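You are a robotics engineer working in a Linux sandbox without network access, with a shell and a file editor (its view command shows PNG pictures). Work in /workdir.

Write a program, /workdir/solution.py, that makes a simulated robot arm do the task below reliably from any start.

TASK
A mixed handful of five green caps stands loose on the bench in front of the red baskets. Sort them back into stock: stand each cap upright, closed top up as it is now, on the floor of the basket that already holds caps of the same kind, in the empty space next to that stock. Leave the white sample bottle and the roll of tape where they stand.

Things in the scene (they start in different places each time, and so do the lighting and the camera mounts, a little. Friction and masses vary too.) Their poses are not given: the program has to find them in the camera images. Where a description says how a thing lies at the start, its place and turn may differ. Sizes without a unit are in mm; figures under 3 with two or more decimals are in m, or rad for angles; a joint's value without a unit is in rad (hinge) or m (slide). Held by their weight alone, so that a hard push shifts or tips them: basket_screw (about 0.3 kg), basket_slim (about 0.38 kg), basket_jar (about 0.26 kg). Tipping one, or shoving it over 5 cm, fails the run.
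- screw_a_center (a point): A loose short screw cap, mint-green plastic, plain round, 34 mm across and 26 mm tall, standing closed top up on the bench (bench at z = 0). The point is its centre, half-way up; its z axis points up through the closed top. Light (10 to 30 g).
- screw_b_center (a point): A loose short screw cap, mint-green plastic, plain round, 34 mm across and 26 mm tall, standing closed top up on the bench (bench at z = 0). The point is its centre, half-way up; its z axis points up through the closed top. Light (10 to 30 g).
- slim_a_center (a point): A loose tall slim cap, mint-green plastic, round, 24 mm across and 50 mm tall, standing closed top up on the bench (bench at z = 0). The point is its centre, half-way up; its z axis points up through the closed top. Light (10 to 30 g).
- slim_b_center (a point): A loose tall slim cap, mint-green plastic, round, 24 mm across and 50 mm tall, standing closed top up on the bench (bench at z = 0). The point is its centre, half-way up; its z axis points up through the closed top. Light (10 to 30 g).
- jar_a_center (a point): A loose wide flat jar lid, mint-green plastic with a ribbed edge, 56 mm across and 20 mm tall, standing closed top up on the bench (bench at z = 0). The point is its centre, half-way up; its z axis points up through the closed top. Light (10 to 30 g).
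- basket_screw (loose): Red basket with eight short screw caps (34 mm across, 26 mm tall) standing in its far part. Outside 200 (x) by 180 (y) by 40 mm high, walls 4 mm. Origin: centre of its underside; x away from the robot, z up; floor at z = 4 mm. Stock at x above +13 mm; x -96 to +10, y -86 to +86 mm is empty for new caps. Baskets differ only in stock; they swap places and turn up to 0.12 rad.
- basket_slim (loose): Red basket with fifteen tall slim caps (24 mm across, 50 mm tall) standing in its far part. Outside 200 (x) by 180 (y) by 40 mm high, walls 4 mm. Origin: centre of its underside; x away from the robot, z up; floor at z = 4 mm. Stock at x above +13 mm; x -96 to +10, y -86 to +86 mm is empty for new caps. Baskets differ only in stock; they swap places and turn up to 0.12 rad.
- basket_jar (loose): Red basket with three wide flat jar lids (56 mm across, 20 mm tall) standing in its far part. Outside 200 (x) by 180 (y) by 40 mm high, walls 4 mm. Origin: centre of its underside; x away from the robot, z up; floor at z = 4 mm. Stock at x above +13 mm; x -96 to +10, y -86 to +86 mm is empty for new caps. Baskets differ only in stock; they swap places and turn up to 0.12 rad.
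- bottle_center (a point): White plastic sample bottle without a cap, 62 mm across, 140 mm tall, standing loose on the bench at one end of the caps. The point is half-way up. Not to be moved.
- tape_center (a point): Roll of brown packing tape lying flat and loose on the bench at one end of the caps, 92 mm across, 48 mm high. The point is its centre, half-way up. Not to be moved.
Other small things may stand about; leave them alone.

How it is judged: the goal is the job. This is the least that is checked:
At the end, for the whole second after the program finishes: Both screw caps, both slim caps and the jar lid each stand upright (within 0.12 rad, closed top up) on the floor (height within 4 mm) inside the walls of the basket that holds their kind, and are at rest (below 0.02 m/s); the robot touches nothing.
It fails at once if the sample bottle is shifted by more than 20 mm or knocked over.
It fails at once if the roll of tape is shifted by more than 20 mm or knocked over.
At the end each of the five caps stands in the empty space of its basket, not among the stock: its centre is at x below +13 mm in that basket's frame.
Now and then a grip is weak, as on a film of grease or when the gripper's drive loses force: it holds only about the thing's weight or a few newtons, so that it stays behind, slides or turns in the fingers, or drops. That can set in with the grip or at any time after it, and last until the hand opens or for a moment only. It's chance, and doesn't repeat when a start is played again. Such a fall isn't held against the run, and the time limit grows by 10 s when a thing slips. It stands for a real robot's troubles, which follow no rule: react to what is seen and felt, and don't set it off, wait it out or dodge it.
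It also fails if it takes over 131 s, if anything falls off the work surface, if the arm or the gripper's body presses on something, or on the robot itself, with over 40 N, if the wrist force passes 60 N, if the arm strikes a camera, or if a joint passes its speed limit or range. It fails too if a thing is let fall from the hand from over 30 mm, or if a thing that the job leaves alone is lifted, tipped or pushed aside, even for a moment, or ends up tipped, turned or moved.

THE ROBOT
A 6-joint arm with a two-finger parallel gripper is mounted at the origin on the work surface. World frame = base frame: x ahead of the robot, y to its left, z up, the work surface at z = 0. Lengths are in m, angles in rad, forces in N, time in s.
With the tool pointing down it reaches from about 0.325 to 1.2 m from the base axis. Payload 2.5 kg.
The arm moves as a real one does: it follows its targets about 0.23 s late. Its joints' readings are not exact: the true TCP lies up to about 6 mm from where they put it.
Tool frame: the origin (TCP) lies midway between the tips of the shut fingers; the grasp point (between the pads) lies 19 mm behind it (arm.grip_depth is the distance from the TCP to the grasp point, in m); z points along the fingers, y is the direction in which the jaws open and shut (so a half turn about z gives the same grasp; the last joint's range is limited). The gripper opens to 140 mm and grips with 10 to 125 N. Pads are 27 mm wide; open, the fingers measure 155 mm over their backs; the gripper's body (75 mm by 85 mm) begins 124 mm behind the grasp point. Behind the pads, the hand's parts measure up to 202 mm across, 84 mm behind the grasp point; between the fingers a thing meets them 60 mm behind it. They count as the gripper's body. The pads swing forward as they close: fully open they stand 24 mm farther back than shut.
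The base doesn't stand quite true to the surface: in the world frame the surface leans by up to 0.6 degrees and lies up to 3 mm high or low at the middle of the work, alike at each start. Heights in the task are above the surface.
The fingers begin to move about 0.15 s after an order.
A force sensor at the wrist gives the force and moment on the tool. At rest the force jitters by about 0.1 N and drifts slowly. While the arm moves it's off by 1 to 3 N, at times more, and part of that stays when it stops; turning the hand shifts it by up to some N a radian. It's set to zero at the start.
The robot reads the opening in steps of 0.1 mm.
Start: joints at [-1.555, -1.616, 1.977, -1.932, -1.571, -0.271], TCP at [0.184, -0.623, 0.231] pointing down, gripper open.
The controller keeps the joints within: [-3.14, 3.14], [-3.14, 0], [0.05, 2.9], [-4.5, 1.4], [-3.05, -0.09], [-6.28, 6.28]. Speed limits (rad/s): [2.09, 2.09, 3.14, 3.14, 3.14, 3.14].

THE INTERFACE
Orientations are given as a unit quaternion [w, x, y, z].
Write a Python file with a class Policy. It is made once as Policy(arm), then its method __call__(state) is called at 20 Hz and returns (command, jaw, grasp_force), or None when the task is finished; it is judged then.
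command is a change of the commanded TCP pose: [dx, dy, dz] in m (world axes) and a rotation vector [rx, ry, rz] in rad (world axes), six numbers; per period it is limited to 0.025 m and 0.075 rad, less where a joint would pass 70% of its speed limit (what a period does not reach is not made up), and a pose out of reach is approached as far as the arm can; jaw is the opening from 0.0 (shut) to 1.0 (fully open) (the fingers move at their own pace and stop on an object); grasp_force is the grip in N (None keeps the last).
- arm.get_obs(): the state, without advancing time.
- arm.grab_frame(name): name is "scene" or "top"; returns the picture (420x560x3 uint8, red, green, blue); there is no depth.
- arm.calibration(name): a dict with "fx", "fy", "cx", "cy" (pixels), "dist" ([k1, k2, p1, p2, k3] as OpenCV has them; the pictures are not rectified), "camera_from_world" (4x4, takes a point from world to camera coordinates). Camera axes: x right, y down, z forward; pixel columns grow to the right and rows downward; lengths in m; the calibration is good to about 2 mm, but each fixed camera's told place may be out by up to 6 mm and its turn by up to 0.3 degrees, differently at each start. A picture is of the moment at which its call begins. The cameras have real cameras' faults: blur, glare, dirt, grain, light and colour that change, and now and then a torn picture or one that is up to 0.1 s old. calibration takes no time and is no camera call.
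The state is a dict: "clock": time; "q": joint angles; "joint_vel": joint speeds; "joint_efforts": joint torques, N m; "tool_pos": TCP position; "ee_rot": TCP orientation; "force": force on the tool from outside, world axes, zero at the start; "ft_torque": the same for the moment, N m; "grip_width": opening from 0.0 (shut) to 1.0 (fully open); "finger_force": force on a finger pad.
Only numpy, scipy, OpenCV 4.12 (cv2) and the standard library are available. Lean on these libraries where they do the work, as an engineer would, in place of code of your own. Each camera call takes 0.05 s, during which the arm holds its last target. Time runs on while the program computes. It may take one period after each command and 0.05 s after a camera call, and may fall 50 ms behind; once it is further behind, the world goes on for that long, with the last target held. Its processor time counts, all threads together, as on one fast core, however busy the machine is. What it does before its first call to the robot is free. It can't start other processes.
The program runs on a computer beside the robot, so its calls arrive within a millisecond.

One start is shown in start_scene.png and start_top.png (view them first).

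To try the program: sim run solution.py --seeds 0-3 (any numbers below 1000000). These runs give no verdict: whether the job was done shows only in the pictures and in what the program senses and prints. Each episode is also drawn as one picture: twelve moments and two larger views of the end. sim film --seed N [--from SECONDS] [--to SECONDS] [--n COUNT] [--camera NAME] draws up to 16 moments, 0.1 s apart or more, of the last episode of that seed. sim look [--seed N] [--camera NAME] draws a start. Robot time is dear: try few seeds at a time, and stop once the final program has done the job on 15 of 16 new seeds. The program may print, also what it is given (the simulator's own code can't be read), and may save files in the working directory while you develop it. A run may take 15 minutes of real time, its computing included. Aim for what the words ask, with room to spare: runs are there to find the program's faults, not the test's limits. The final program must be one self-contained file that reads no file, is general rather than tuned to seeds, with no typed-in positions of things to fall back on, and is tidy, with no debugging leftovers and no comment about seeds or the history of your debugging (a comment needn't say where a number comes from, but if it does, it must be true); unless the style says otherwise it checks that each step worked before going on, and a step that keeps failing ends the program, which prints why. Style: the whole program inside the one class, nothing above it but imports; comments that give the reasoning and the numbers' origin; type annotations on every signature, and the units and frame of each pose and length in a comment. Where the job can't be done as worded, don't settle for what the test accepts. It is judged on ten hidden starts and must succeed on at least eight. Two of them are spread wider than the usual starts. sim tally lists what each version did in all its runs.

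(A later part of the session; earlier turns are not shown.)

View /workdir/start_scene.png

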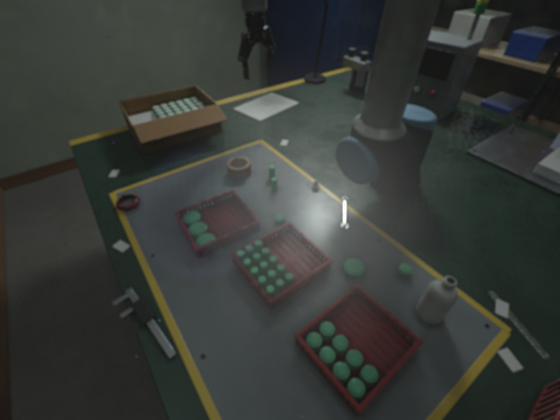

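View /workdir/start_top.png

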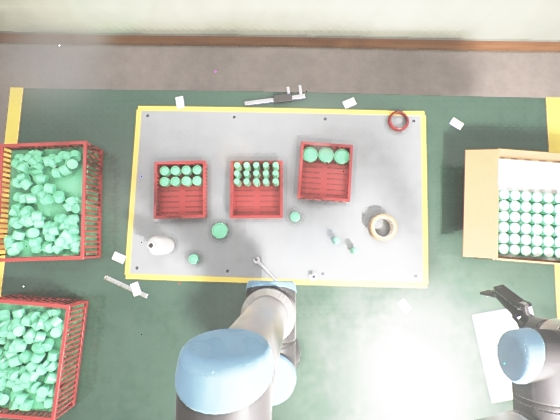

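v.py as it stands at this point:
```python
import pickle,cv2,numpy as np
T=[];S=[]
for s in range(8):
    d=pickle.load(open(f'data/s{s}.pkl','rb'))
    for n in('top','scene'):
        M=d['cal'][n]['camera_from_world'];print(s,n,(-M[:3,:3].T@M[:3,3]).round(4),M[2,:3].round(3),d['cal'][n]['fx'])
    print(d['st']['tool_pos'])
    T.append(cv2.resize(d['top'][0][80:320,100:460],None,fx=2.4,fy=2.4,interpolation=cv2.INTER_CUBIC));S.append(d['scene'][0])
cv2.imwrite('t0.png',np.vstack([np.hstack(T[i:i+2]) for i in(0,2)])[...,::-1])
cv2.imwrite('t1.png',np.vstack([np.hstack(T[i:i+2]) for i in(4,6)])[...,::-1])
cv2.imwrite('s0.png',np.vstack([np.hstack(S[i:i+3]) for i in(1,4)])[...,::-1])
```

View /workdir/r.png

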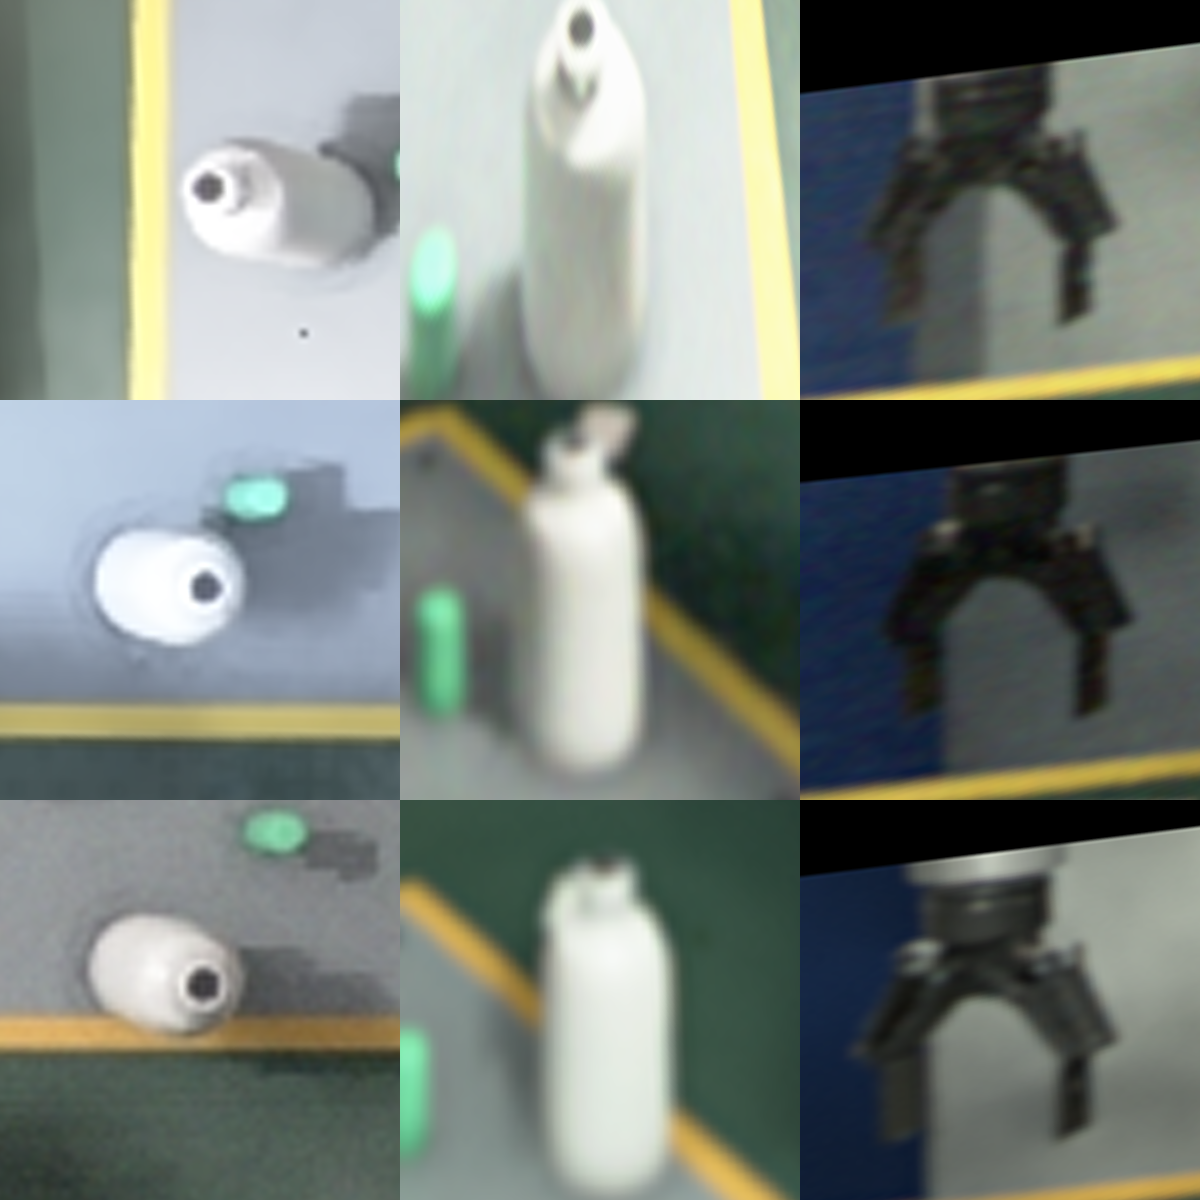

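```bash
cd /workdir; cat > perc.py <<'E'
from types import SimpleNamespace
import cv2
import numpy as np
from scipy import ndimage, optimize
from scipy.spatial.transform import Rotation


class Policy:
    SIZE = {"jar": (0.056, 0.020), "screw": (0.034, 0.026), "slim": (0.024, 0.050)}
    LOOSE = {"jar": 1, "screw": 2, "slim": 2}
    STOCK = {"jar": 3, "screw": 8, "slim": 15}
    BASKET = np.array([0.100, 0.090]); WALL=0.040; FLOOR=0.004
    AREA = (0.20, 0.98, -0.60, 0.60)
    CELL = 0.0025
    def __init__(self, arm):
        self.arm=arm
        self.cams={n:self._camera(n) for n in ("top","scene")}

    def _camera(self, name):
        cal = self.arm.calibration(name)
        k = np.array([[cal["fx"], 0, cal["cx"]], [0, cal["fy"], cal["cy"]], [0, 0, 1.0]])
        pose = np.asarray(cal["camera_from_world"])
        maps = cv2.initUndistortRectifyMap(k, np.asarray(cal["dist"]), None, k, (560, 420), cv2.CV_32FC1)
        return SimpleNamespace(name=name, matrix=k @ pose[:3], eye=-pose[:3, :3].T @ pose[:3, 3], maps=maps)

    @staticmethod
    def _pixels(cam, points):
        h = points @ cam.matrix[:, :3].T + cam.matrix[:, 3]
        return h[..., :2] / h[..., 2:]

    @staticmethod
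    def _on_plane(cam, pixel, z):
        ray = np.linalg.solve(cam.matrix[:, :3], np.append(pixel, 1.0))
        return (cam.eye + ray * (z - cam.eye[2]) / ray[2])[:2]

    def _grid(self, cell):
        x0, x1, y0, y1 = self.AREA
        return np.dstack(np.meshgrid(np.arange(x0, x1, cell), np.arange(y0, y1, cell), indexing="ij"))

    @staticmethod
    def _at(xy, z):
        return np.concatenate([xy, np.broadcast_to(z, xy.shape[:-1])[..., None]], -1)

    def _sample(self, cam, image, points):
        return cv2.remap(image, self._pixels(cam, points).astype(np.float32), None, cv2.INTER_LINEAR, borderMode=cv2.BORDER_REPLICATE)

    @staticmethod
    def _turn(yaw):
        return np.array([[np.cos(yaw), -np.sin(yaw)], [np.sin(yaw), np.cos(yaw)]])

    def _expose(self, frames):
        for cam in self.cams.values():
            stack = np.array([cam_ for cam_ in (self.arm.grab_frame(cam.name) for _ in range(frames))])
            image = ((stack.sum(0, dtype=np.float32) - stack.max(0) - stack.min(0)) / (frames - 2))
            image = cv2.remap(image, *cam.maps, cv2.INTER_CUBIC)
            mat = self._sample(cam, image, self._at(self._grid(0.02)[4:-6, 4:-4], 0.0)).reshape(-1, 3)
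            grey = np.median(mat, 0)
            tint = np.median(mat / (mat.mean(1, keepdims=True) + 1), 0)
            cam.image = image * (150 / grey.mean() / tint).astype(np.float32)
            r, g, b = cv2.split(cam.image)
            cam.green = np.clip(np.minimum(g - r, 4 * (g - b) + 40), 0, None)
            cam.red = np.clip(np.minimum(r - g, 2*(r - g) - 2*(g - b)), 0, None)
            cam.brown = np.clip(np.minimum(r - b, 2 * (g - b)), 0, None)
            cam.grey = (r + g + b) / 3

    def _cylinder(self, xy, radius, low, high):
        a = np.linspace(0, 2 * np.pi, 20, endpoint=False)
        ring = xy + radius * np.column_stack([np.cos(a), np.sin(a)])
        return np.vstack([self._at(ring, low), self._at(ring, high)])

    def _box(self, xy, yaw, x0, x1, half, height):
        c = xy + np.array([[x0, -half], [x0, half], [x1, half], [x1, -half]]) @ self._turn(yaw).T
        return np.vstack([self._at(c, 0.0), self._at(c, height)])

    def _outline(self, cam, points, corner, shape):
        hull = cv2.convexHull((self._pixels(cam, points) - corner).astype(np.float32))
        fine = np.zeros((4 * shape[0], 4 * shape[1]), np.uint8)
        cv2.fillConvexPoly(fine, np.round((4 * hull + 1.5) * 16).astype(np.int32), 255, cv2.LINE_8, 4)
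        return cv2.resize(fine, shape[::-1], interpolation=cv2.INTER_AREA).astype(np.float32) / 255

    def _match(self, cam, feature, points, reach, hidden=None):
        px = self._pixels(cam, points)
        corner = np.floor(px.min(0)).astype(int) - 4
        w, h = np.ceil(px.max(0)).astype(int) + 5 - corner
        shape = self._outline(cam, points, corner, (h, w))
        if hidden is not None:
            shape *= 1 - self._outline(cam, hidden, corner, (h, w))
        if shape.sum() < 8: return 0.0, np.zeros(2)
        shape = cv2.GaussianBlur(shape, (0, 0), 0.7)
        patch = cv2.getRectSubPix(feature, (int(w + 2 * reach), int(h + 2 * reach)), (corner[0] + (w - 1) / 2, corner[1] + (h - 1) / 2))
        fit = cv2.matchTemplate(patch, shape, cv2.TM_CCOEFF_NORMED)
        _, score, _, (u, v) = cv2.minMaxLoc(fit[1:-1, 1:-1])
        shift = np.array([u + 1 - reach + self._vertex(fit[v + 1, u:u + 3]), v + 1 - reach + self._vertex(fit[v:v + 3, u + 1])])
        centre = points.mean(0)
        return score, self._on_plane(cam, self._pixels(cam, centre) + shift, centre[2]) - centre[:2]

    @staticmethod
    def _vertex(three):
        a, b, c = three
        return float(np.clip(0.5 * (c - a) / max(2 * b - a - c, 1e-6), -1, 1))

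    def _find_baskets(self):
        cam = self.cams["top"]
        grid = self._grid(0.005)
        solid = np.clip(cv2.GaussianBlur(cam.red, (0, 0), 0.6) / 45, 0, 1)
        solid = np.maximum(solid, cv2.morphologyEx(solid, cv2.MORPH_CLOSE, np.ones((21, 21))) * np.clip(cv2.dilate(cam.green, np.ones((3,3))) / 40, 0, 1))
        cam.solid=solid
        plan = self._sample(cam, solid, self._at(grid, self.WALL / 2))
        cover = cv2.blur(plan, (35, 39), borderType=cv2.BORDER_CONSTANT)
        # ring
        cover = cover - 0.5*cv2.blur(plan, (45, 49), borderType=cv2.BORDER_CONSTANT)
        found = []
        for _ in range(3):
            xy = grid[np.unravel_index(cover.argmax(), cover.shape)]
            cover[(np.abs(grid - xy) < 0.17).all(-1)] = -1
            yaws = np.arange(-0.3, 0.301, 0.02)
            fits = [self._match(cam, solid, self._box(xy, a, -0.1, 0.1, 0.09, self.WALL), 8) for a in yaws]
            i = int(np.argmax([f[0] for f in fits]))
            found.append(SimpleNamespace(xy=xy + fits[i][1], yaw=yaws[i], score=fits[i][0]))
        table = np.array([[self._stock_score(b, k) for k in self.SIZE] for b in found])
        self.table=table
        _, order = optimize.linear_sum_assignment(-table)
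        return {list(self.SIZE)[k]: b for b, k in zip(found, order)}

    def _stock_score(self, basket, kind):
        width, height = self.SIZE[kind]
        cam = self.cams["top"]
        local = np.dstack(np.meshgrid(np.arange(-0.015, 0.115, 0.002), np.arange(-0.106, 0.107, 0.002), indexing="ij"))
        view = self._sample(cam, cam.image[..., 1] + cam.green, self._at(basket.xy + local @ self._turn(basket.yaw).T, self.FLOOR + height))
        n = int(width / 0.004) + 3
        r = 0.002 * np.hypot(*np.mgrid[-n:n + 1, -n:n + 1])
        disc = np.clip((width / 2 - r) / 0.004 + 0.5, 0, 1).astype(np.float32)
        fit = np.nan_to_num(cv2.matchTemplate(view, disc, cv2.TM_CCOEFF_NORMED, mask=(r < width / 2 + 0.006).astype(np.float32)))
        peaks = []
        for _ in range(self.STOCK[kind]):
            _, best, _, at = cv2.minMaxLoc(fit)
            peaks.append(best)
            cv2.circle(fit, at, int(0.9 * width / 0.002), 0.0, -1)
        return float(np.mean(peaks))

    def _find_tape(self):
        grid = self._grid(0.004)
        r = 0.004 * np.hypot(*np.mgrid[-15:16, -15:16])
        ring = ((r > 0.034) & (r < 0.046)).astype(np.float32)
        total = 0
        for cam, weight in ((self.cams["top"], 1.0), (self.cams["scene"], 0.6)):
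            plan = self._sample(cam, np.sqrt(cam.brown+4), self._at(grid, 0.044))
            plan = cv2.copyMakeBorder(plan, 15, 15, 15, 15, cv2.BORDER_REPLICATE)
            total = total + weight * cv2.matchTemplate(plan, ring, cv2.TM_CCOEFF_NORMED)
        total[~self._open_bench(grid, 0.035)] = 0
        self.dbg_t=total
        return grid[np.unravel_index(total.argmax(), total.shape)], total.max()

    def _basket_gap(self, basket, xy):
        d = np.abs((xy - basket.xy) @ self._turn(basket.yaw)) - self.BASKET
        return np.linalg.norm(np.maximum(d, 0), axis=-1) + np.minimum(d.max(-1), 0)

    def _open_bench(self, xy, margin):
        front = max(b.xy[0] for b in self.baskets.values())
        return np.all([self._basket_gap(b, xy) > margin for b in self.baskets.values()], 0) & (xy[..., 0] < front)

    def _find_bottle(self):
        grid = self._grid(0.003)
        top = self.cams["top"]
        def mouth(cam):
            plan = self._sample(cam, cam.grey, self._at(grid, 0.138))
            r = 0.003 * np.hypot(*np.mgrid[-5:6, -5:6])
            hole, lip = (r < 0.006).astype(np.float32), ((r > 0.0105) & (r < 0.0145)).astype(np.float32)
            # darkest part of the lip against the hole
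            return np.clip((cv2.erode(plan, lip.astype(np.uint8)) - cv2.filter2D(plan, -1, hole / hole.sum())) / 60, -0.0, 1)
        score = mouth(top)
        ok = self._open_bench(grid, 0.025) & (np.linalg.norm(grid - self.tape, axis=-1) > 0.2)
        xy = grid[::2, ::2][ok[::2, ::2]]
        edge = np.zeros(len(xy))
        for cam in self.cams.values():
            away = xy - cam.eye[:2]
            away /= np.linalg.norm(away, axis=1, keepdims=True)
            side = away[:, ::-1] * [-1, 1]
            spots = [(s * np.pi / 2, z) for s in (-1, 1) for z in np.linspace(0.01, 0.10, 4)] + [(a, 0.004) for a in (2.2, 2.8, 3.5, 4.1)] + [(a, 0.104) for a in (-1.0, -0.7, 0.7, 1.0)]
            a, z = np.array(spots).T
            normal = np.cos(a)[:, None] * away[:, None] + np.sin(a)[:, None] * side[:, None]
            smooth = cv2.GaussianBlur(cam.image, (0, 0), 0.6)
            inner, outer = (self._sample(cam, smooth, self._at(xy[:, None] + r * normal, z)) for r in (0.025, 0.037))
            white = np.clip(1.5 - np.ptp(inner, axis=-1) / 30, 0, 1) * np.clip(inner.mean(-1) / 50 - 1, 0, 1)
            edge += (white * np.tanh(np.abs(inner - outer).max(-1) / 25)).mean(1)
        full = np.zeros(ok[::2, ::2].shape, np.float32); full[ok[::2, ::2]] = edge
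        full = cv2.resize(full, None, fx=2, fy=2)[:ok.shape[0], :ok.shape[1]]
        total = (full + 0.7 * score) * ok
        self.dbg_b=total; self.dbg_e=full; self.dbg_m=score
        return grid[np.unravel_index(total.argmax(), total.shape)], total.max()

    def _cap_shape(self, kind, xy, heading):
        width, height = self.SIZE[kind]
        base = self.FLOOR if min(self._basket_gap(b, xy) for b in self.baskets.values()) < 0 else 0.0
        if heading is None:
            return self._cylinder(xy, width / 2, base, base + height)
        body = self._cylinder(np.zeros(2), width / 2, -height / 2, height / 2)
        return self._at(xy + body[:, [2, 0]] @ self._turn(heading).T, body[:, 1] + base + width / 2)

    def _find_caps(self, fallen):
        grid = self._grid(0.004)
        seeds = []
        bottle = np.vstack([self._cylinder(self.bottle, 0.031, 0, 0.108), self._cylinder(self.bottle, 0.015, 0.12, 0.14)])
        for cam in self.cams.values():
            stock = np.max([self._outline(cam, self._box(b.xy, b.yaw, 0.012, 0.1, 0.09, self.FLOOR + self.SIZE[k][1]), np.zeros(2), cam.green.shape) for k, b in self.baskets.items()], 0)
            cam.caps = cam.green * (1 - stock)
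            plan = self._sample(cam, cam.caps, self._at(grid, 0.022))
            blob = cv2.GaussianBlur(plan, (0, 0), 2.5) - cv2.morphologyEx(cv2.GaussianBlur(plan, (0, 0), 1.0), cv2.MORPH_OPEN, np.ones((19, 19)))
            peak = (blob == cv2.dilate(blob, np.ones((7, 7)))) & (blob > 14)
            for xy, v in sorted(zip(grid[peak], blob[peak]), key=lambda s: -s[1])[:10]:
                if all(np.linalg.norm(xy - s) > 0.02 for s in seeds):
                    seeds.append(xy)
        self.seeds=seeds
        guesses = []
        for xy in seeds:
            for kind in self.SIZE:
                for heading in [None] + (list(np.arange(0, np.pi, np.pi / 12)) if fallen else []):
                    fits = []
                    for cam in self.cams.values():
                        behind = np.linalg.norm(xy - cam.eye[:2]) > np.linalg.norm(self.bottle - cam.eye[:2])
                        score, shift = self._match(cam, cam.caps, self._cap_shape(kind, xy, heading), 6, bottle if behind else None)
                        fits.append((score, xy + shift))
                    (s0, p0), (s1, p1) = fits
                    guesses.append(SimpleNamespace(kind=kind, heading=heading, xy=p0, xy2=p1, s=(s0, s1), score=0.65 * s0 + 0.35 * s1))
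        self.guesses=guesses
        caps = []
        for g in sorted(guesses, key=lambda g: -g.score):
            if g.score > 0.5 and sum(c.kind == g.kind for c in caps) < self.LOOSE[g.kind] and all(np.linalg.norm(g.xy - c.xy) > 0.022 for c in caps):
                caps.append(g)
        return caps
E
cat > tp.py <<'E'
import pickle,sys,time,cv2,numpy as np,glob
from perc import Policy
np.set_printoptions(precision=3,suppress=True,linewidth=200)
class Arm:
    def __init__(s,d): s.d=d;s.i=0
    def calibration(s,n): return s.d['cal'][n]
    def grab_frame(s,n): s.i+=1; return s.d[n][s.i%len(s.d[n])]
out=[]
for s in eval(sys.argv[1]):
    p=Policy(Arm(pickle.load(open(f'data/s{s}.pkl','rb'))));t=[time.time()]
    p._expose(5);t.append(time.time());p.baskets=p._find_baskets();t.append(time.time());p.tape,ts=p._find_tape();p.bottle,bs=p._find_bottle();t.append(time.time());caps=p._find_caps(False);t.append(time.time())
    def second(m,c,cell):
        g=p._grid(cell);return m[np.linalg.norm(g-c,axis=-1)>.05].max()
    print(s,np.diff(t),'tape',p.tape,'%.2f/%.2f'%(ts,second(p.dbg_t,p.tape,.004)),'bottle',p.bottle,'%.2f/%.2f'%(bs,second(p.dbg_b,p.bottle,.003)),'edge %.2f/%.2f'%(p.dbg_e.max(),second(p.dbg_e,p.bottle,.003)),len(p.seeds))
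    print('  ',p.table.ravel(),[(k,b.xy,round(float(b.yaw),2),round(b.score,2)) for k,b in p.baskets.items()])
    for c in caps: print('    ',c.kind,c.xy,(c.xy2-c.xy)*1000,np.array(c.s),'alt %.2f'%(c.score-max(g.score for g in p.guesses if g.kind!=c.kind and np.linalg.norm(g.xy-c.xy)<.03)))
    print('    best other %.2f'%max([0]+[g.score for g in p.guesses if all(np.linalg.norm(g.xy-c.xy)>.04 for c in caps)]))
    cam=p.cams['top'];im=cv2.resize(cam.image.clip(0,255).astype('u1'),None,fx=2.4,fy=2.4,interpolation=cv2.INTER_CUBIC)
    def dr(P,col,t=''):
        h=cv2.convexHull(((p._pixels(cam,P)+.5)*2.4-.5).astype('f4'));cv2.polylines(im,[(h*16).astype('i4')],True,col,1,cv2.LINE_AA,4);cv2.putText(im,t,tuple(h.min(0)[0].astype(int)),0,.5,col)
    for k,b in p.baskets.items(): dr(p._box(b.xy,b.yaw,-.1,.1,.09,.04),(0,0,255),k)
    dr(p._cylinder(p.tape,.046,0,.048),(0,0,255));dr(p._cylinder(p.bottle,.031,0,.105),(255,0,0))
    for c in caps: dr(p._cap_shape(c.kind,c.xy,c.heading),(255,0,255),c.kind)
    out.append(im[220:740,250:1100])
while len(out)%2: out.append(out[0]*0)
cv2.imwrite('r.png',np.vstack([np.hstack(out[i:i+2]) for i in range(0,min(8,len(out)),2)])[...,::-1])
E
python3 tp.py "range(8)"
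```

View /workdir/r.png

```text
0 [0.026 0.108 0.197 0.064] tape [ 0.432 -0.352] 0.93/0.39 bottle [0.461 0.444] 2.05/1.07 edge 1.36/1.06 17
   [0.855 0.317 0.351 0.332 0.91  0.481 0.262 0.577 0.758] [('jar', array([ 0.619, -0.303]), -0.14, 0.95), ('screw', array([0.692, 0.198]), -0.14, 0.94), ('slim', array([ 0.723, -0.033]), 0.12, 0.71)]
     jar [ 0.57  -0.129] [-13.677  -7.177] [0.986 0.978] alt 0.30
     screw [ 0.549 -0.023] [-14.098  -6.56 ] [0.987 0.969] alt 0.09
     screw [ 0.321 -0.319] [-14.879  -9.666] [0.978 0.952] alt 0.07
     slim [0.442 0.209] [-15.614  -7.062] [0.958 0.952] alt 0.08
     slim [0.484 0.373] [-14.823  -7.625] [0.939 0.909] alt 0.07
    best other 0.59
1 [0.024 0.102 0.157 0.063] tape [ 0.368 -0.384] 0.94/0.36 bottle [0.488 0.399] 1.82/1.08 edge 1.26/1.08 17
   [0.844 0.333 0.368 0.305 0.874 0.438 0.294 0.589 0.793] [('jar', array([ 0.609, -0.336]), 0.02, 0.96), ('screw', array([ 0.675, -0.076]), 0.12, 0.93), ('slim', array([0.618, 0.188]), -0.04, 0.85)]
     jar [ 0.493 -0.18 ] [  5.471 -12.091] [0.993 0.938] alt 0.25
     screw [ 0.454 -0.312] [  5.903 -11.058] [0.984 0.924] alt 0.07
     screw [0.564 0.34 ] [  3.727 -13.007] [0.972 0.939] alt 0.07
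     slim [0.502 0.029] [ 6.147 -9.771] [0.963 0.917] alt 0.06
     slim [0.47  0.117] [  5.083 -10.053] [0.962 0.887] alt 0.06
    best other 0.62
2 [0.021 0.095 0.159 0.06 ] tape [0.412 0.356] 1.10/0.39 bottle [ 0.284 -0.285] 2.13/1.02 edge 1.56/1.02 15
   [0.864 0.375 0.355 0.313 0.914 0.524 0.238 0.581 0.835] [('jar', array([0.658, 0.198]), -0.1, 0.94), ('screw', array([ 0.647, -0.319]), -0.1, 0.9), ('slim', array([ 0.691, -0.1  ]), -0.12, 0.77)]
     jar [ 0.42  -0.245] [-6.947  9.723] [0.989 0.983] alt 0.24
     screw [0.46  0.088] [-9.677  4.439] [0.986 0.97 ] alt 0.09
     screw [0.579 0.041] [-10.066   5.348] [0.981 0.973] alt 0.07
     slim [ 0.361 -0.351] [-4.778 11.328] [0.968 0.963] alt 0.10
     slim [0.287 0.322] [-11.061   0.205] [0.934 0.884] alt 0.12
    best other 0.61
3 [0.018 0.095 0.155 0.054] tape [ 0.376 -0.38 ] 1.00/0.37 bottle [0.419 0.39 ] 2.31/1.08 edge 1.61/1.08 13
   [0.865 0.346 0.362 0.281 0.935 0.466 0.302 0.472 0.857] [('jar', array([ 0.692, -0.151]), -0.02, 0.9), ('screw', array([0.7  , 0.063]), -0.04, 0.87), ('slim', array([0.576, 0.333]), -0.14, 0.67)]
     jar [ 0.454 -0.314] [-1.013  3.65 ] [0.981 0.987] alt 0.26
     screw [ 0.513 -0.002] [-1.754  3.333] [0.974 0.989] alt 0.08
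     screw [0.44  0.217] [-2.211  1.542] [0.98  0.977] alt 0.07
     slim [ 0.455 -0.132] [-0.882  4.38 ] [0.975 0.978] alt 0.11
     slim [0.411 0.107] [-2.181  1.584] [0.959 0.977] alt 0.11
    best other 0.56
4 [0.018 0.093 0.141 0.052] tape [0.472 0.348] 1.12/0.34 bottle [ 0.401 -0.375] 2.30/1.29 edge 1.63/1.29 15
   [0.864 0.317 0.366 0.311 0.919 0.519 0.345 0.603 0.811] [('jar', array([0.639, 0.133]), -0.02, 0.94), ('screw', array([ 0.58 , -0.322]), -0.1, 0.95), ('slim', array([ 0.678, -0.087]), -0.12, 0.89)]
     jar [0.412 0.168] [-12.345 -11.412] [0.992 0.956] alt 0.26
     screw [ 0.49  -0.153] [ -8.545 -13.869] [0.975 0.929] alt 0.10
     slim [ 0.517 -0.047] [ -5.882 -11.647] [0.984 0.807] alt 0.13
     screw [0.37  0.267] [-10.675  -8.718] [0.974 0.806] alt 0.07
     slim [0.513 0.007] [ -9.188 -10.739] [0.971 0.789] alt 0.13
    best other 0.58
5 [0.018 0.091 0.153 0.058] tape [0.42 0.46] 0.68/0.33 bottle [ 0.323 -0.27 ] 2.38/1.24 edge 1.68/1.24 16
   [0.866 0.376 0.352 0.337 0.899 0.438 0.297 0.551 0.778] [('jar', array([ 0.674, -0.056]), -0.1, 0.93), ('screw', array([0.583, 0.33 ]), -0.08, 0.92), ('slim', array([ 0.613, -0.331]), -0.16, 0.73)]
     slim [ 0.369 -0.323] [ -1.211 -13.606] [0.986 0.963] alt 0.09
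     screw [ 0.466 -0.223] [ -1.084 -10.295] [0.971 0.958] alt 0.09
     screw [0.515 0.031] [-2.947 -6.175] [0.965 0.96 ] alt 0.09
     slim [0.416 0.073] [-3.649 -6.094] [0.965 0.954] alt 0.08
     jar [0.316 0.362] [-9.872  0.013] [0.573 0.968] alt 0.16
    best other 0.63
6 [0.017 0.094 0.155 0.071] tape [ 0.448 -0.424] 0.87/0.36 bottle [0.29  0.387] 2.10/1.49 edge 1.47/1.32 16
   [0.872 0.31  0.377 0.326 0.894 0.482 0.28  0.595 0.825] [('jar', array([0.661, 0.041]), 0.1, 0.93), ('screw', array([0.622, 0.31 ]), -0.06, 0.94), ('slim', array([ 0.609, -0.196]), -0.06, 0.88)]
     screw [ 0.453 -0.203] [ 0.714 -3.559] [0.988 0.952] alt 0.12
     jar [0.444 0.038] [ 0.902 -3.842] [0.985 0.956] alt 0.23
     screw [0.421 0.192] [ 0.118 -4.122] [0.981 0.929] alt 0.07
     slim [ 0.39  -0.174] [ 1.204 -3.118] [0.957 0.94 ] alt 0.11
     slim [0.502 0.156] [ 1.911 -2.139] [0.966 0.893] alt 0.09
    best other 0.57
7 [0.02  0.107 0.171 0.057] tape [0.436 0.38 ] 1.10/0.34 bottle [ 0.446 -0.366] 2.17/0.97 edge 1.51/0.97 15
   [0.874 0.384 0.358 0.306 0.932 0.493 0.241 0.526 0.84 ] [('jar', array([ 0.704, -0.15 ]), -0.06, 0.93), ('screw', array([0.639, 0.315]), -0.08, 0.95), ('slim', array([0.681, 0.081]), 0.14, 0.84)]
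     jar [0.469 0.218] [-9.956  0.507] [0.982 0.979] alt 0.29
     screw [0.459 0.02 ] [-10.318   0.019] [0.985 0.971] alt 0.09
     slim [ 0.512 -0.173] [-9.748  0.983] [0.962 0.953] alt 0.12
     screw [ 0.546 -0.067] [-9.24   1.183] [0.976 0.924] alt 0.08
     slim [ 0.493 -0.108] [-12.196  -2.45 ] [0.965 0.903] alt 0.11
    best other 0.64
```

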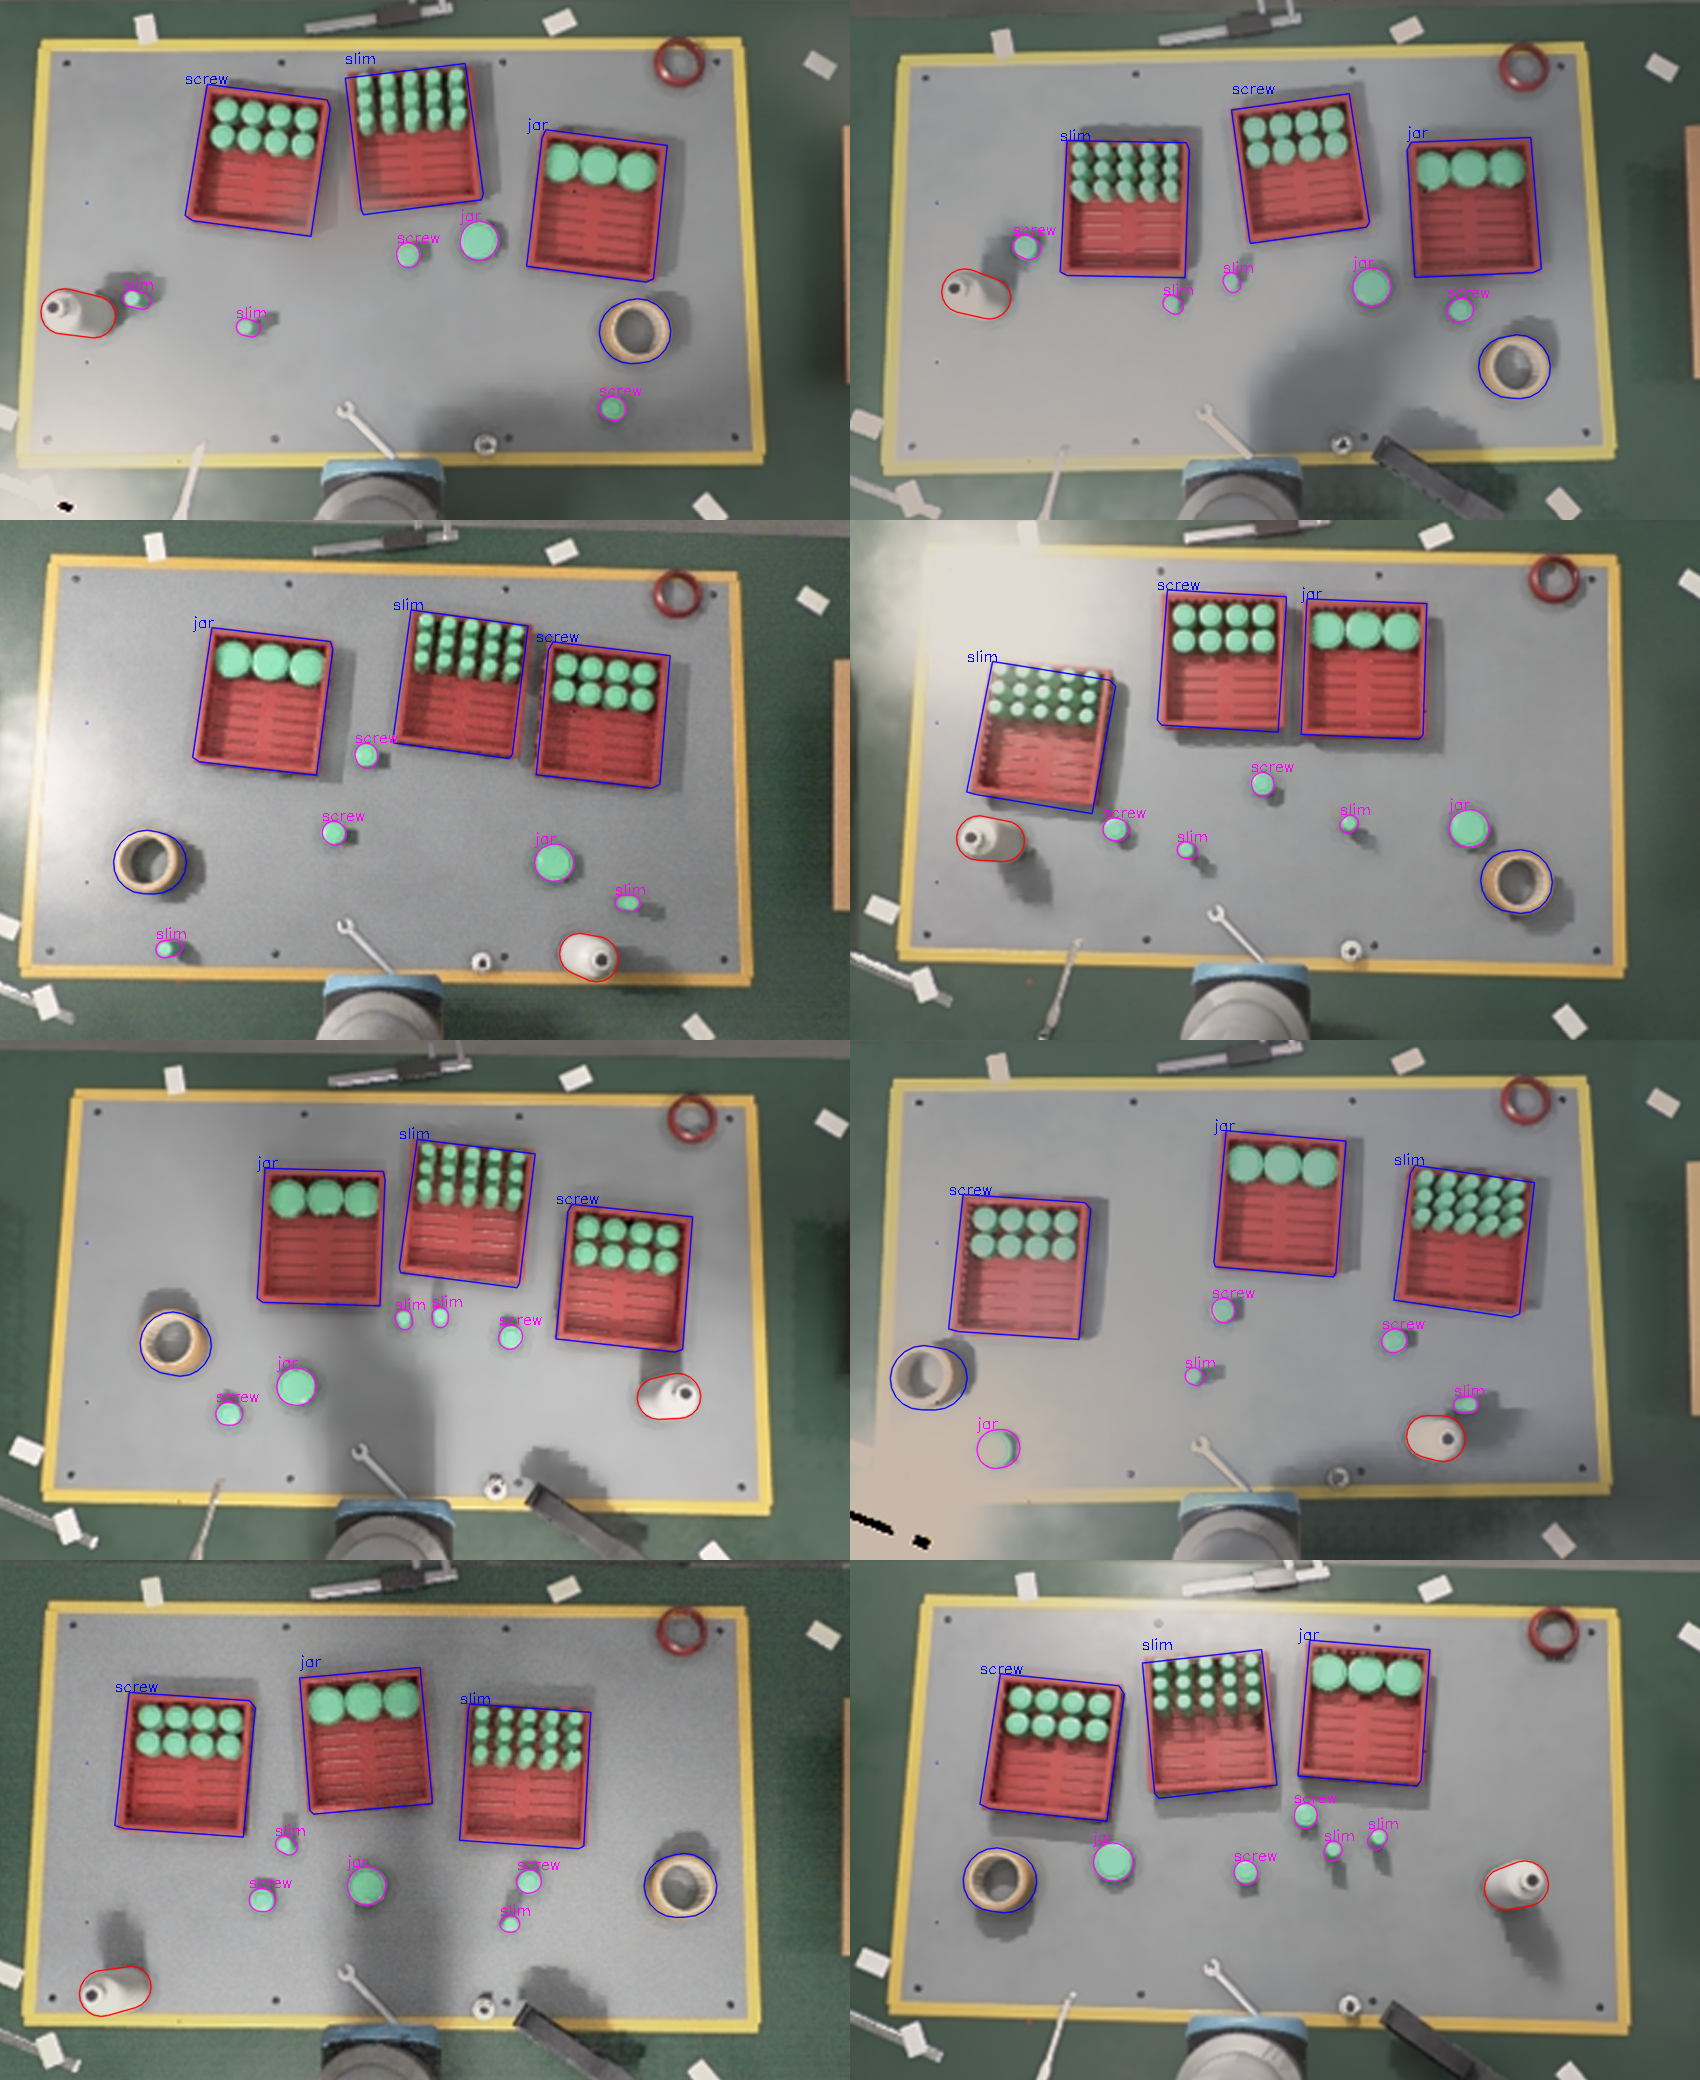

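```bash
cd /workdir; cat > exp1.py <<'E'
import numpy as np, pickle
from scipy.spatial.transform import Rotation as R
class Policy:
    def __init__(s,arm): s.arm=arm; s.g=None; s.log=[]; s.jaw=1.
    def __call__(s,st):
        s.st=st
        if s.g is None: s.p=st['tool_pos'].copy(); s.g=s.run()
        s.log.append(np.r_[st['clock'],s.p,st['tool_pos'],st['force'],st['grip_width'],st['finger_force'],s.jaw])
        d=next(s.g,None)
        if d is None: np.save('/workdir/data/e1.npy',s.log); return None
        s.p=s.p+d
        return np.r_[d,0,0,0],s.jaw,20.
    def go(s,p,T):
        p0=s.p.copy();n=int(T*20)
        for i in range(1,n+1):
            u=i/n;yield p0+(np.array(p)-p0)*u*u*(3-2*u)-s.p
    def wait(s,T):
        for i in range(int(T*20)): yield np.zeros(3)
    def touch(s,v):
        f0=s.st['force'][2]
        while s.st['force'][2]-f0<4 and s.p[2]<1 and s.p[2]>-.04: yield np.array([0,0,-v/20])
        print('touch',v,s.jaw,round(s.st['clock'],2),s.st['tool_pos'].round(4),s.p.round(4),s.st['force'].round(1))
        yield np.array([0,0,s.st['tool_pos'][2]+.002-s.p[2]])
        yield from s.wait(.5)
    def run(s):
        s.jaw=0.
        yield from s.go([.4,-.2,.2],2)
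        yield from s.go([.40,-.02,.02],1.5)
        yield from s.wait(.6)
        for jaw,v,z in((0,.01,.012),(0,.02,.015),(0,.04,.025),(.43,.02,.012),(.66,.02,.008)):
            s.jaw=jaw
            yield from s.go([.40,-.02,z],.5); yield from s.wait(.8)
            yield from s.touch(v)
        yield from s.go([.40,-.02,.05],.5)
E
sim run exp1.py --seeds 7; python3 -c "
import numpy as np
np.set_printoptions(precision=4,suppress=True,linewidth=200,threshold=99999)
L=np.load('data/e1.npy');print(L[:84:4]);print(L[84:,[0,3,6,7,8,9,10,11]][:170])"
```

```text
seed 7: stopped at 6.27 s: the force at the wrist passed 60 N (6.27 s)
  peaks (forces smoothed over 0.04 s; joint_speed as a share of its limit): {'wrist_N': 60.72, 'joint_speed': 0.27}
  printed:
    touch 0.01 0 6.2 [ 0.4001 -0.02    0.0063] [ 0.4   -0.02   0.004] [-11.3   7.3  31.1]
seed 7 drawn, picture: /workdir/pics/film_9_7.png
1 run
Traceback (most recent call last):
  File "<string>", line 4, in <module>
    L=np.load('data/e1.npy');print(L[:84:4]);print(L[84:,[0,3,6,7,8,9,10,11]][:170])
FileNotFoundError: [Errno 2] No such file or directory: 'data/e1.npy'
```

```bash
cd /workdir; python3 - <<'E'
s=open('exp1.py').read()
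s=s.replace("        if d is None: np.save('/workdir/data/e1.npy',s.log); return None","        if d is None: return None")
s=s.replace("        d=next(s.g,None)","        s.f.write(' '.join('%.5f'%x for x in s.log[-1])+'\\n');s.f.flush()\n        d=next(s.g,None)")
s=s.replace("s.jaw=1.\n","s.jaw=1.; s.f=open('/workdir/data/e1.txt','w')\n",1)
s=s.replace("-f0<4","-f0<1.2").replace("+.002-s.p","+.004-s.p")
s=s.replace("((0,.01,.012),(0,.02,.015),(0,.04,.025),(.43,.02,.012),(.66,.02,.008))","((0,.002,.008),(.43,.002,.006),(.66,.003,.002),(1,.003,-.014),(1,.006,-.012),(1,.012,-.01),(.66,.006,.003),(0,.004,.01))")
s=s.replace("            s.jaw=jaw\n","            yield from s.go([.40,-.02,.02],.5); s.jaw=jaw; yield from s.wait(1.2)\n")
open('exp1.py','w').write(s)
E
sim run exp1.py --seeds 7; python3 -c "
import numpy as np
np.set_printoptions(precision=4,suppress=True,linewidth=200,threshold=99999)
L=np.loadtxt('data/e1.txt');print(L[:84:3]);
c=np.where((np.diff(L[:,9])>1)&(L[1:,6]<.009))[0];last=-99
for i in c:
  if i-last>15: print(L[i-2:i+9,[0,3,6,7,8,9,10]])
  last=i
"
```

```text
seed 7: stopped at 20.94 s: the force at the wrist passed 60 N (20.94 s)
  peaks (forces smoothed over 0.04 s; joint_speed as a share of its limit): {'wrist_N': 61.84, 'joint_speed': 0.27}
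  printed:
    touch 0.002 0 8.1 [ 0.4    -0.02    0.0065] [ 0.4   -0.02   0.006] [-0.1  0.6  2.4]
    touch 0.002 0.43 13.1 [ 0.4    -0.02    0.0036] [ 0.4    -0.02    0.0031] [-0.7  0.8  3. ]
    touch 0.003 0.66 18.25 [ 0.4001 -0.02   -0.0021] [ 0.4    -0.02   -0.0028] [-2.9  1.7  7.4]
seed 7 drawn, picture: /workdir/pics/film_10_7.png
1 run
[[ 0.      0.1839 -0.6235  0.2312  0.1839 -0.6235  0.2312  0.      0.      0.      1.0001  0.      1.    ]
 [ 0.15    0.1873 -0.6167  0.2307  0.1841 -0.6231  0.2312  0.1296 -0.4519 -0.1417  1.0001  0.      0.    ]
 [ 0.3     0.197  -0.5978  0.2293  0.1866 -0.6182  0.2308 -0.1365 -1.3078  0.3124  0.7515  0.      0.    ]
 [ 0.45    0.2118 -0.5688  0.2272  0.1939 -0.6041  0.2298 -0.4642 -1.518   0.2538  0.4834  0.      0.    ]
 [ 0.6     0.2306 -0.532   0.2245  0.2064 -0.5803  0.2282 -1.3774 -1.1311 -1.0971  0.2153  0.      0.    ]
 [ 0.75    0.2522 -0.4895  0.2213  0.2233 -0.5478  0.226  -1.3848 -1.4555 -0.1843  0.001   0.      0.    ]
 [ 0.9     0.2758 -0.4434  0.2179  0.2437 -0.5087  0.2233 -0.7528 -0.2308 -1.0849  0.      0.      0.    ]
 [ 1.05    0.3    -0.3959  0.2144  0.2665 -0.465   0.2202  0.7019 -1.6965  0.2159  0.      0.      0.    ]
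 [ 1.2     0.3239 -0.3491  0.211   0.2904 -0.4189  0.2167  1.2423 -0.5652  0.1348  0.      0.      0.    ]
 [ 1.35    0.3463 -0.3051  0.2077  0.3144 -0.3724  0.2132 -1.4174 -0.3538 -0.2752  0.      0.      0.    ]
 [ 1.5     0.3662 -0.2662  0.2049  0.3372 -0.3277  0.2097  0.5262  1.7861  0.779   0.      0.      0.    ]
 [ 1.65    0.3825 -0.2344  0.2025  0.3577 -0.287   0.2066 -2.5688  0.8755  0.4414  0.      0.      0.    ]
 [ 1.8     0.394  -0.2119  0.2009  0.3749 -0.2522  0.2039  0.418  -2.5938  1.4961  0.      0.      0.    ]
 [ 1.95    0.3996 -0.2008  0.2001  0.3879 -0.2257  0.2019  1.9829  2.0878 -2.139   0.      0.      0.    ]
 [ 2.1     0.4    -0.1977  0.1977  0.3956 -0.2094  0.2007 -0.1192  0.4163 -0.2721  0.      0.      0.    ]
 [ 2.25    0.4    -0.1867  0.1867  0.3988 -0.2009  0.1983 -1.2913 -0.2058  0.3141  0.      0.      0.    ]
 [ 2.4     0.4    -0.1684  0.1684  0.3998 -0.191   0.1902 -0.0265  0.4168  0.7018  0.      0.      0.    ]
 [ 2.55    0.4    -0.1452  0.1452  0.4003 -0.1758  0.1755 -0.6479 -0.7287  0.7529  0.      0.      0.    ]
 [ 2.7     0.4    -0.119   0.119   0.4007 -0.1553  0.155   1.6299 -0.0044  1.7905  0.      0.      0.    ]
 [ 2.85    0.4    -0.0921  0.0921  0.401  -0.1311  0.1307  0.7769 -0.0204 -1.0736  0.      0.      0.    ]
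 [ 3.      0.4    -0.0667  0.0667  0.4012 -0.1052  0.1046  0.0891 -1.644   0.3531  0.      0.      0.    ]
 [ 3.15    0.4    -0.0448  0.0448  0.4012 -0.0797  0.0791  1.3372 -0.897  -0.1699  0.      0.      0.    ]
 [ 3.3     0.4    -0.0288  0.0288  0.401  -0.0567  0.0561 -0.2035 -1.3808 -0.2421  0.      0.      0.    ]
 [ 3.45    0.4    -0.0206  0.0206  0.4007 -0.0383  0.0378 -0.0136  0.7851  1.1661  0.      0.      0.    ]
 [ 3.6     0.4    -0.02    0.02    0.4002 -0.0267  0.0265 -0.4788  1.5657 -0.9052  0.      0.      0.    ]
 [ 3.75    0.4    -0.02    0.02    0.4    -0.022   0.022  -0.4985 -0.0152 -0.084   0.      0.      0.    ]
 [ 3.9     0.4    -0.02    0.02    0.4    -0.0206  0.0206 -0.3708 -0.137   0.0232  0.      0.      0.    ]
 [ 4.05    0.4    -0.02    0.02    0.4    -0.0202  0.0202  0.0609  0.0978 -0.2529  0.      0.      0.    ]]
[[ 7.95    0.0063  0.0068  0.0544  0.16    0.5675  0.    ]
 [ 8.      0.0062  0.0067  0.0586  0.024   0.6289  0.    ]
 [ 8.05    0.0061  0.0065  0.0803  0.1372  0.6114  0.    ]
 [ 8.1     0.006   0.0065 -0.1164  0.6127  2.4303  0.    ]
 [ 8.15    0.0105  0.0064 -3.7853  2.5426  9.6219  0.    ]
 [ 8.2     0.0105  0.0066 -0.0036  0.1252 -0.5068 -0.    ]
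 [ 8.25    0.0105  0.0073  0.0792 -0.4329 -0.0172  0.    ]
 [ 8.3     0.0105  0.0081  0.0743 -0.2979 -0.0552 -0.    ]
 [ 8.35    0.0105  0.0088  0.6238 -0.4034 -0.4457 -0.    ]
 [ 8.4     0.0105  0.0093  0.0059 -0.069  -0.0334  0.    ]
 [ 8.45    0.0105  0.0097  0.1564  0.0719  0.0854  0.    ]]
[[12.95    0.0034  0.0038  0.1893  0.2738  0.1605  0.4296]
 [13.      0.0033  0.0038  0.3846  0.1639  0.1153  0.4296]
 [13.05    0.0032  0.0037  0.1874  0.1663  0.1038  0.4296]
 [13.1     0.0031  0.0036 -0.6812  0.8362  2.9731  0.4296]
 [13.15    0.0076  0.0035 -2.6364  1.9898  7.2392  0.4296]
 [13.2     0.0076  0.0037  0.0159 -0.0731 -0.689   0.4296]
 [13.25    0.0076  0.0044  0.1606  0.4323 -0.1206  0.4296]
 [13.3     0.0076  0.0052  0.5809 -0.1316 -0.0203  0.4296]
 [13.35    0.0076  0.0059  0.385  -0.4264  0.2924  0.4296]
 [13.4     0.0076  0.0064 -0.2998 -0.343  -0.0383  0.4296]
 [13.45    0.0076  0.0068  0.2849 -0.1164  0.1874  0.4296]]
[[18.1    -0.0024 -0.0017 -0.0505  0.1422 -0.0415  0.6596]
 [18.15   -0.0025 -0.0019 -0.3361  0.2016  0.0776  0.6596]
 [18.2    -0.0027 -0.002   0.0167 -0.0657  0.1343  0.6596]
 [18.25   -0.0028 -0.0021 -2.8935  1.6654  7.4415  0.6596]
 [18.3     0.0019 -0.0021 -5.9199  3.0537 13.4854  0.6596]
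 [18.35    0.0019 -0.002  -1.5026 -0.2255  0.2656  0.6596]
 [18.4     0.0019 -0.0013 -0.1071  0.0287  0.161   0.6596]
 [18.45    0.0019 -0.0005 -0.4597 -0.1734  0.2704  0.6596]
 [18.5     0.0019  0.0002  0.0467 -0.0296  0.2363  0.6596]
 [18.55    0.0019  0.0007 -0.2772 -0.0739  0.1986  0.6596]
 [18.6     0.0019  0.0011 -0.1019 -0.2132 -0.2551  0.6596]]
[[ 20.75     0.003    0.0171   0.0578   0.0667   0.6943   1.0001]
 [ 20.8     -0.002    0.0146   0.8881   0.5256   1.2704   1.0001]
 [ 20.85    -0.0067   0.0115   0.501    0.4606   1.2246   1.0001]
 [ 20.9     -0.0105   0.0079 -16.6875  -1.5506  54.5333   1.0001]]
```

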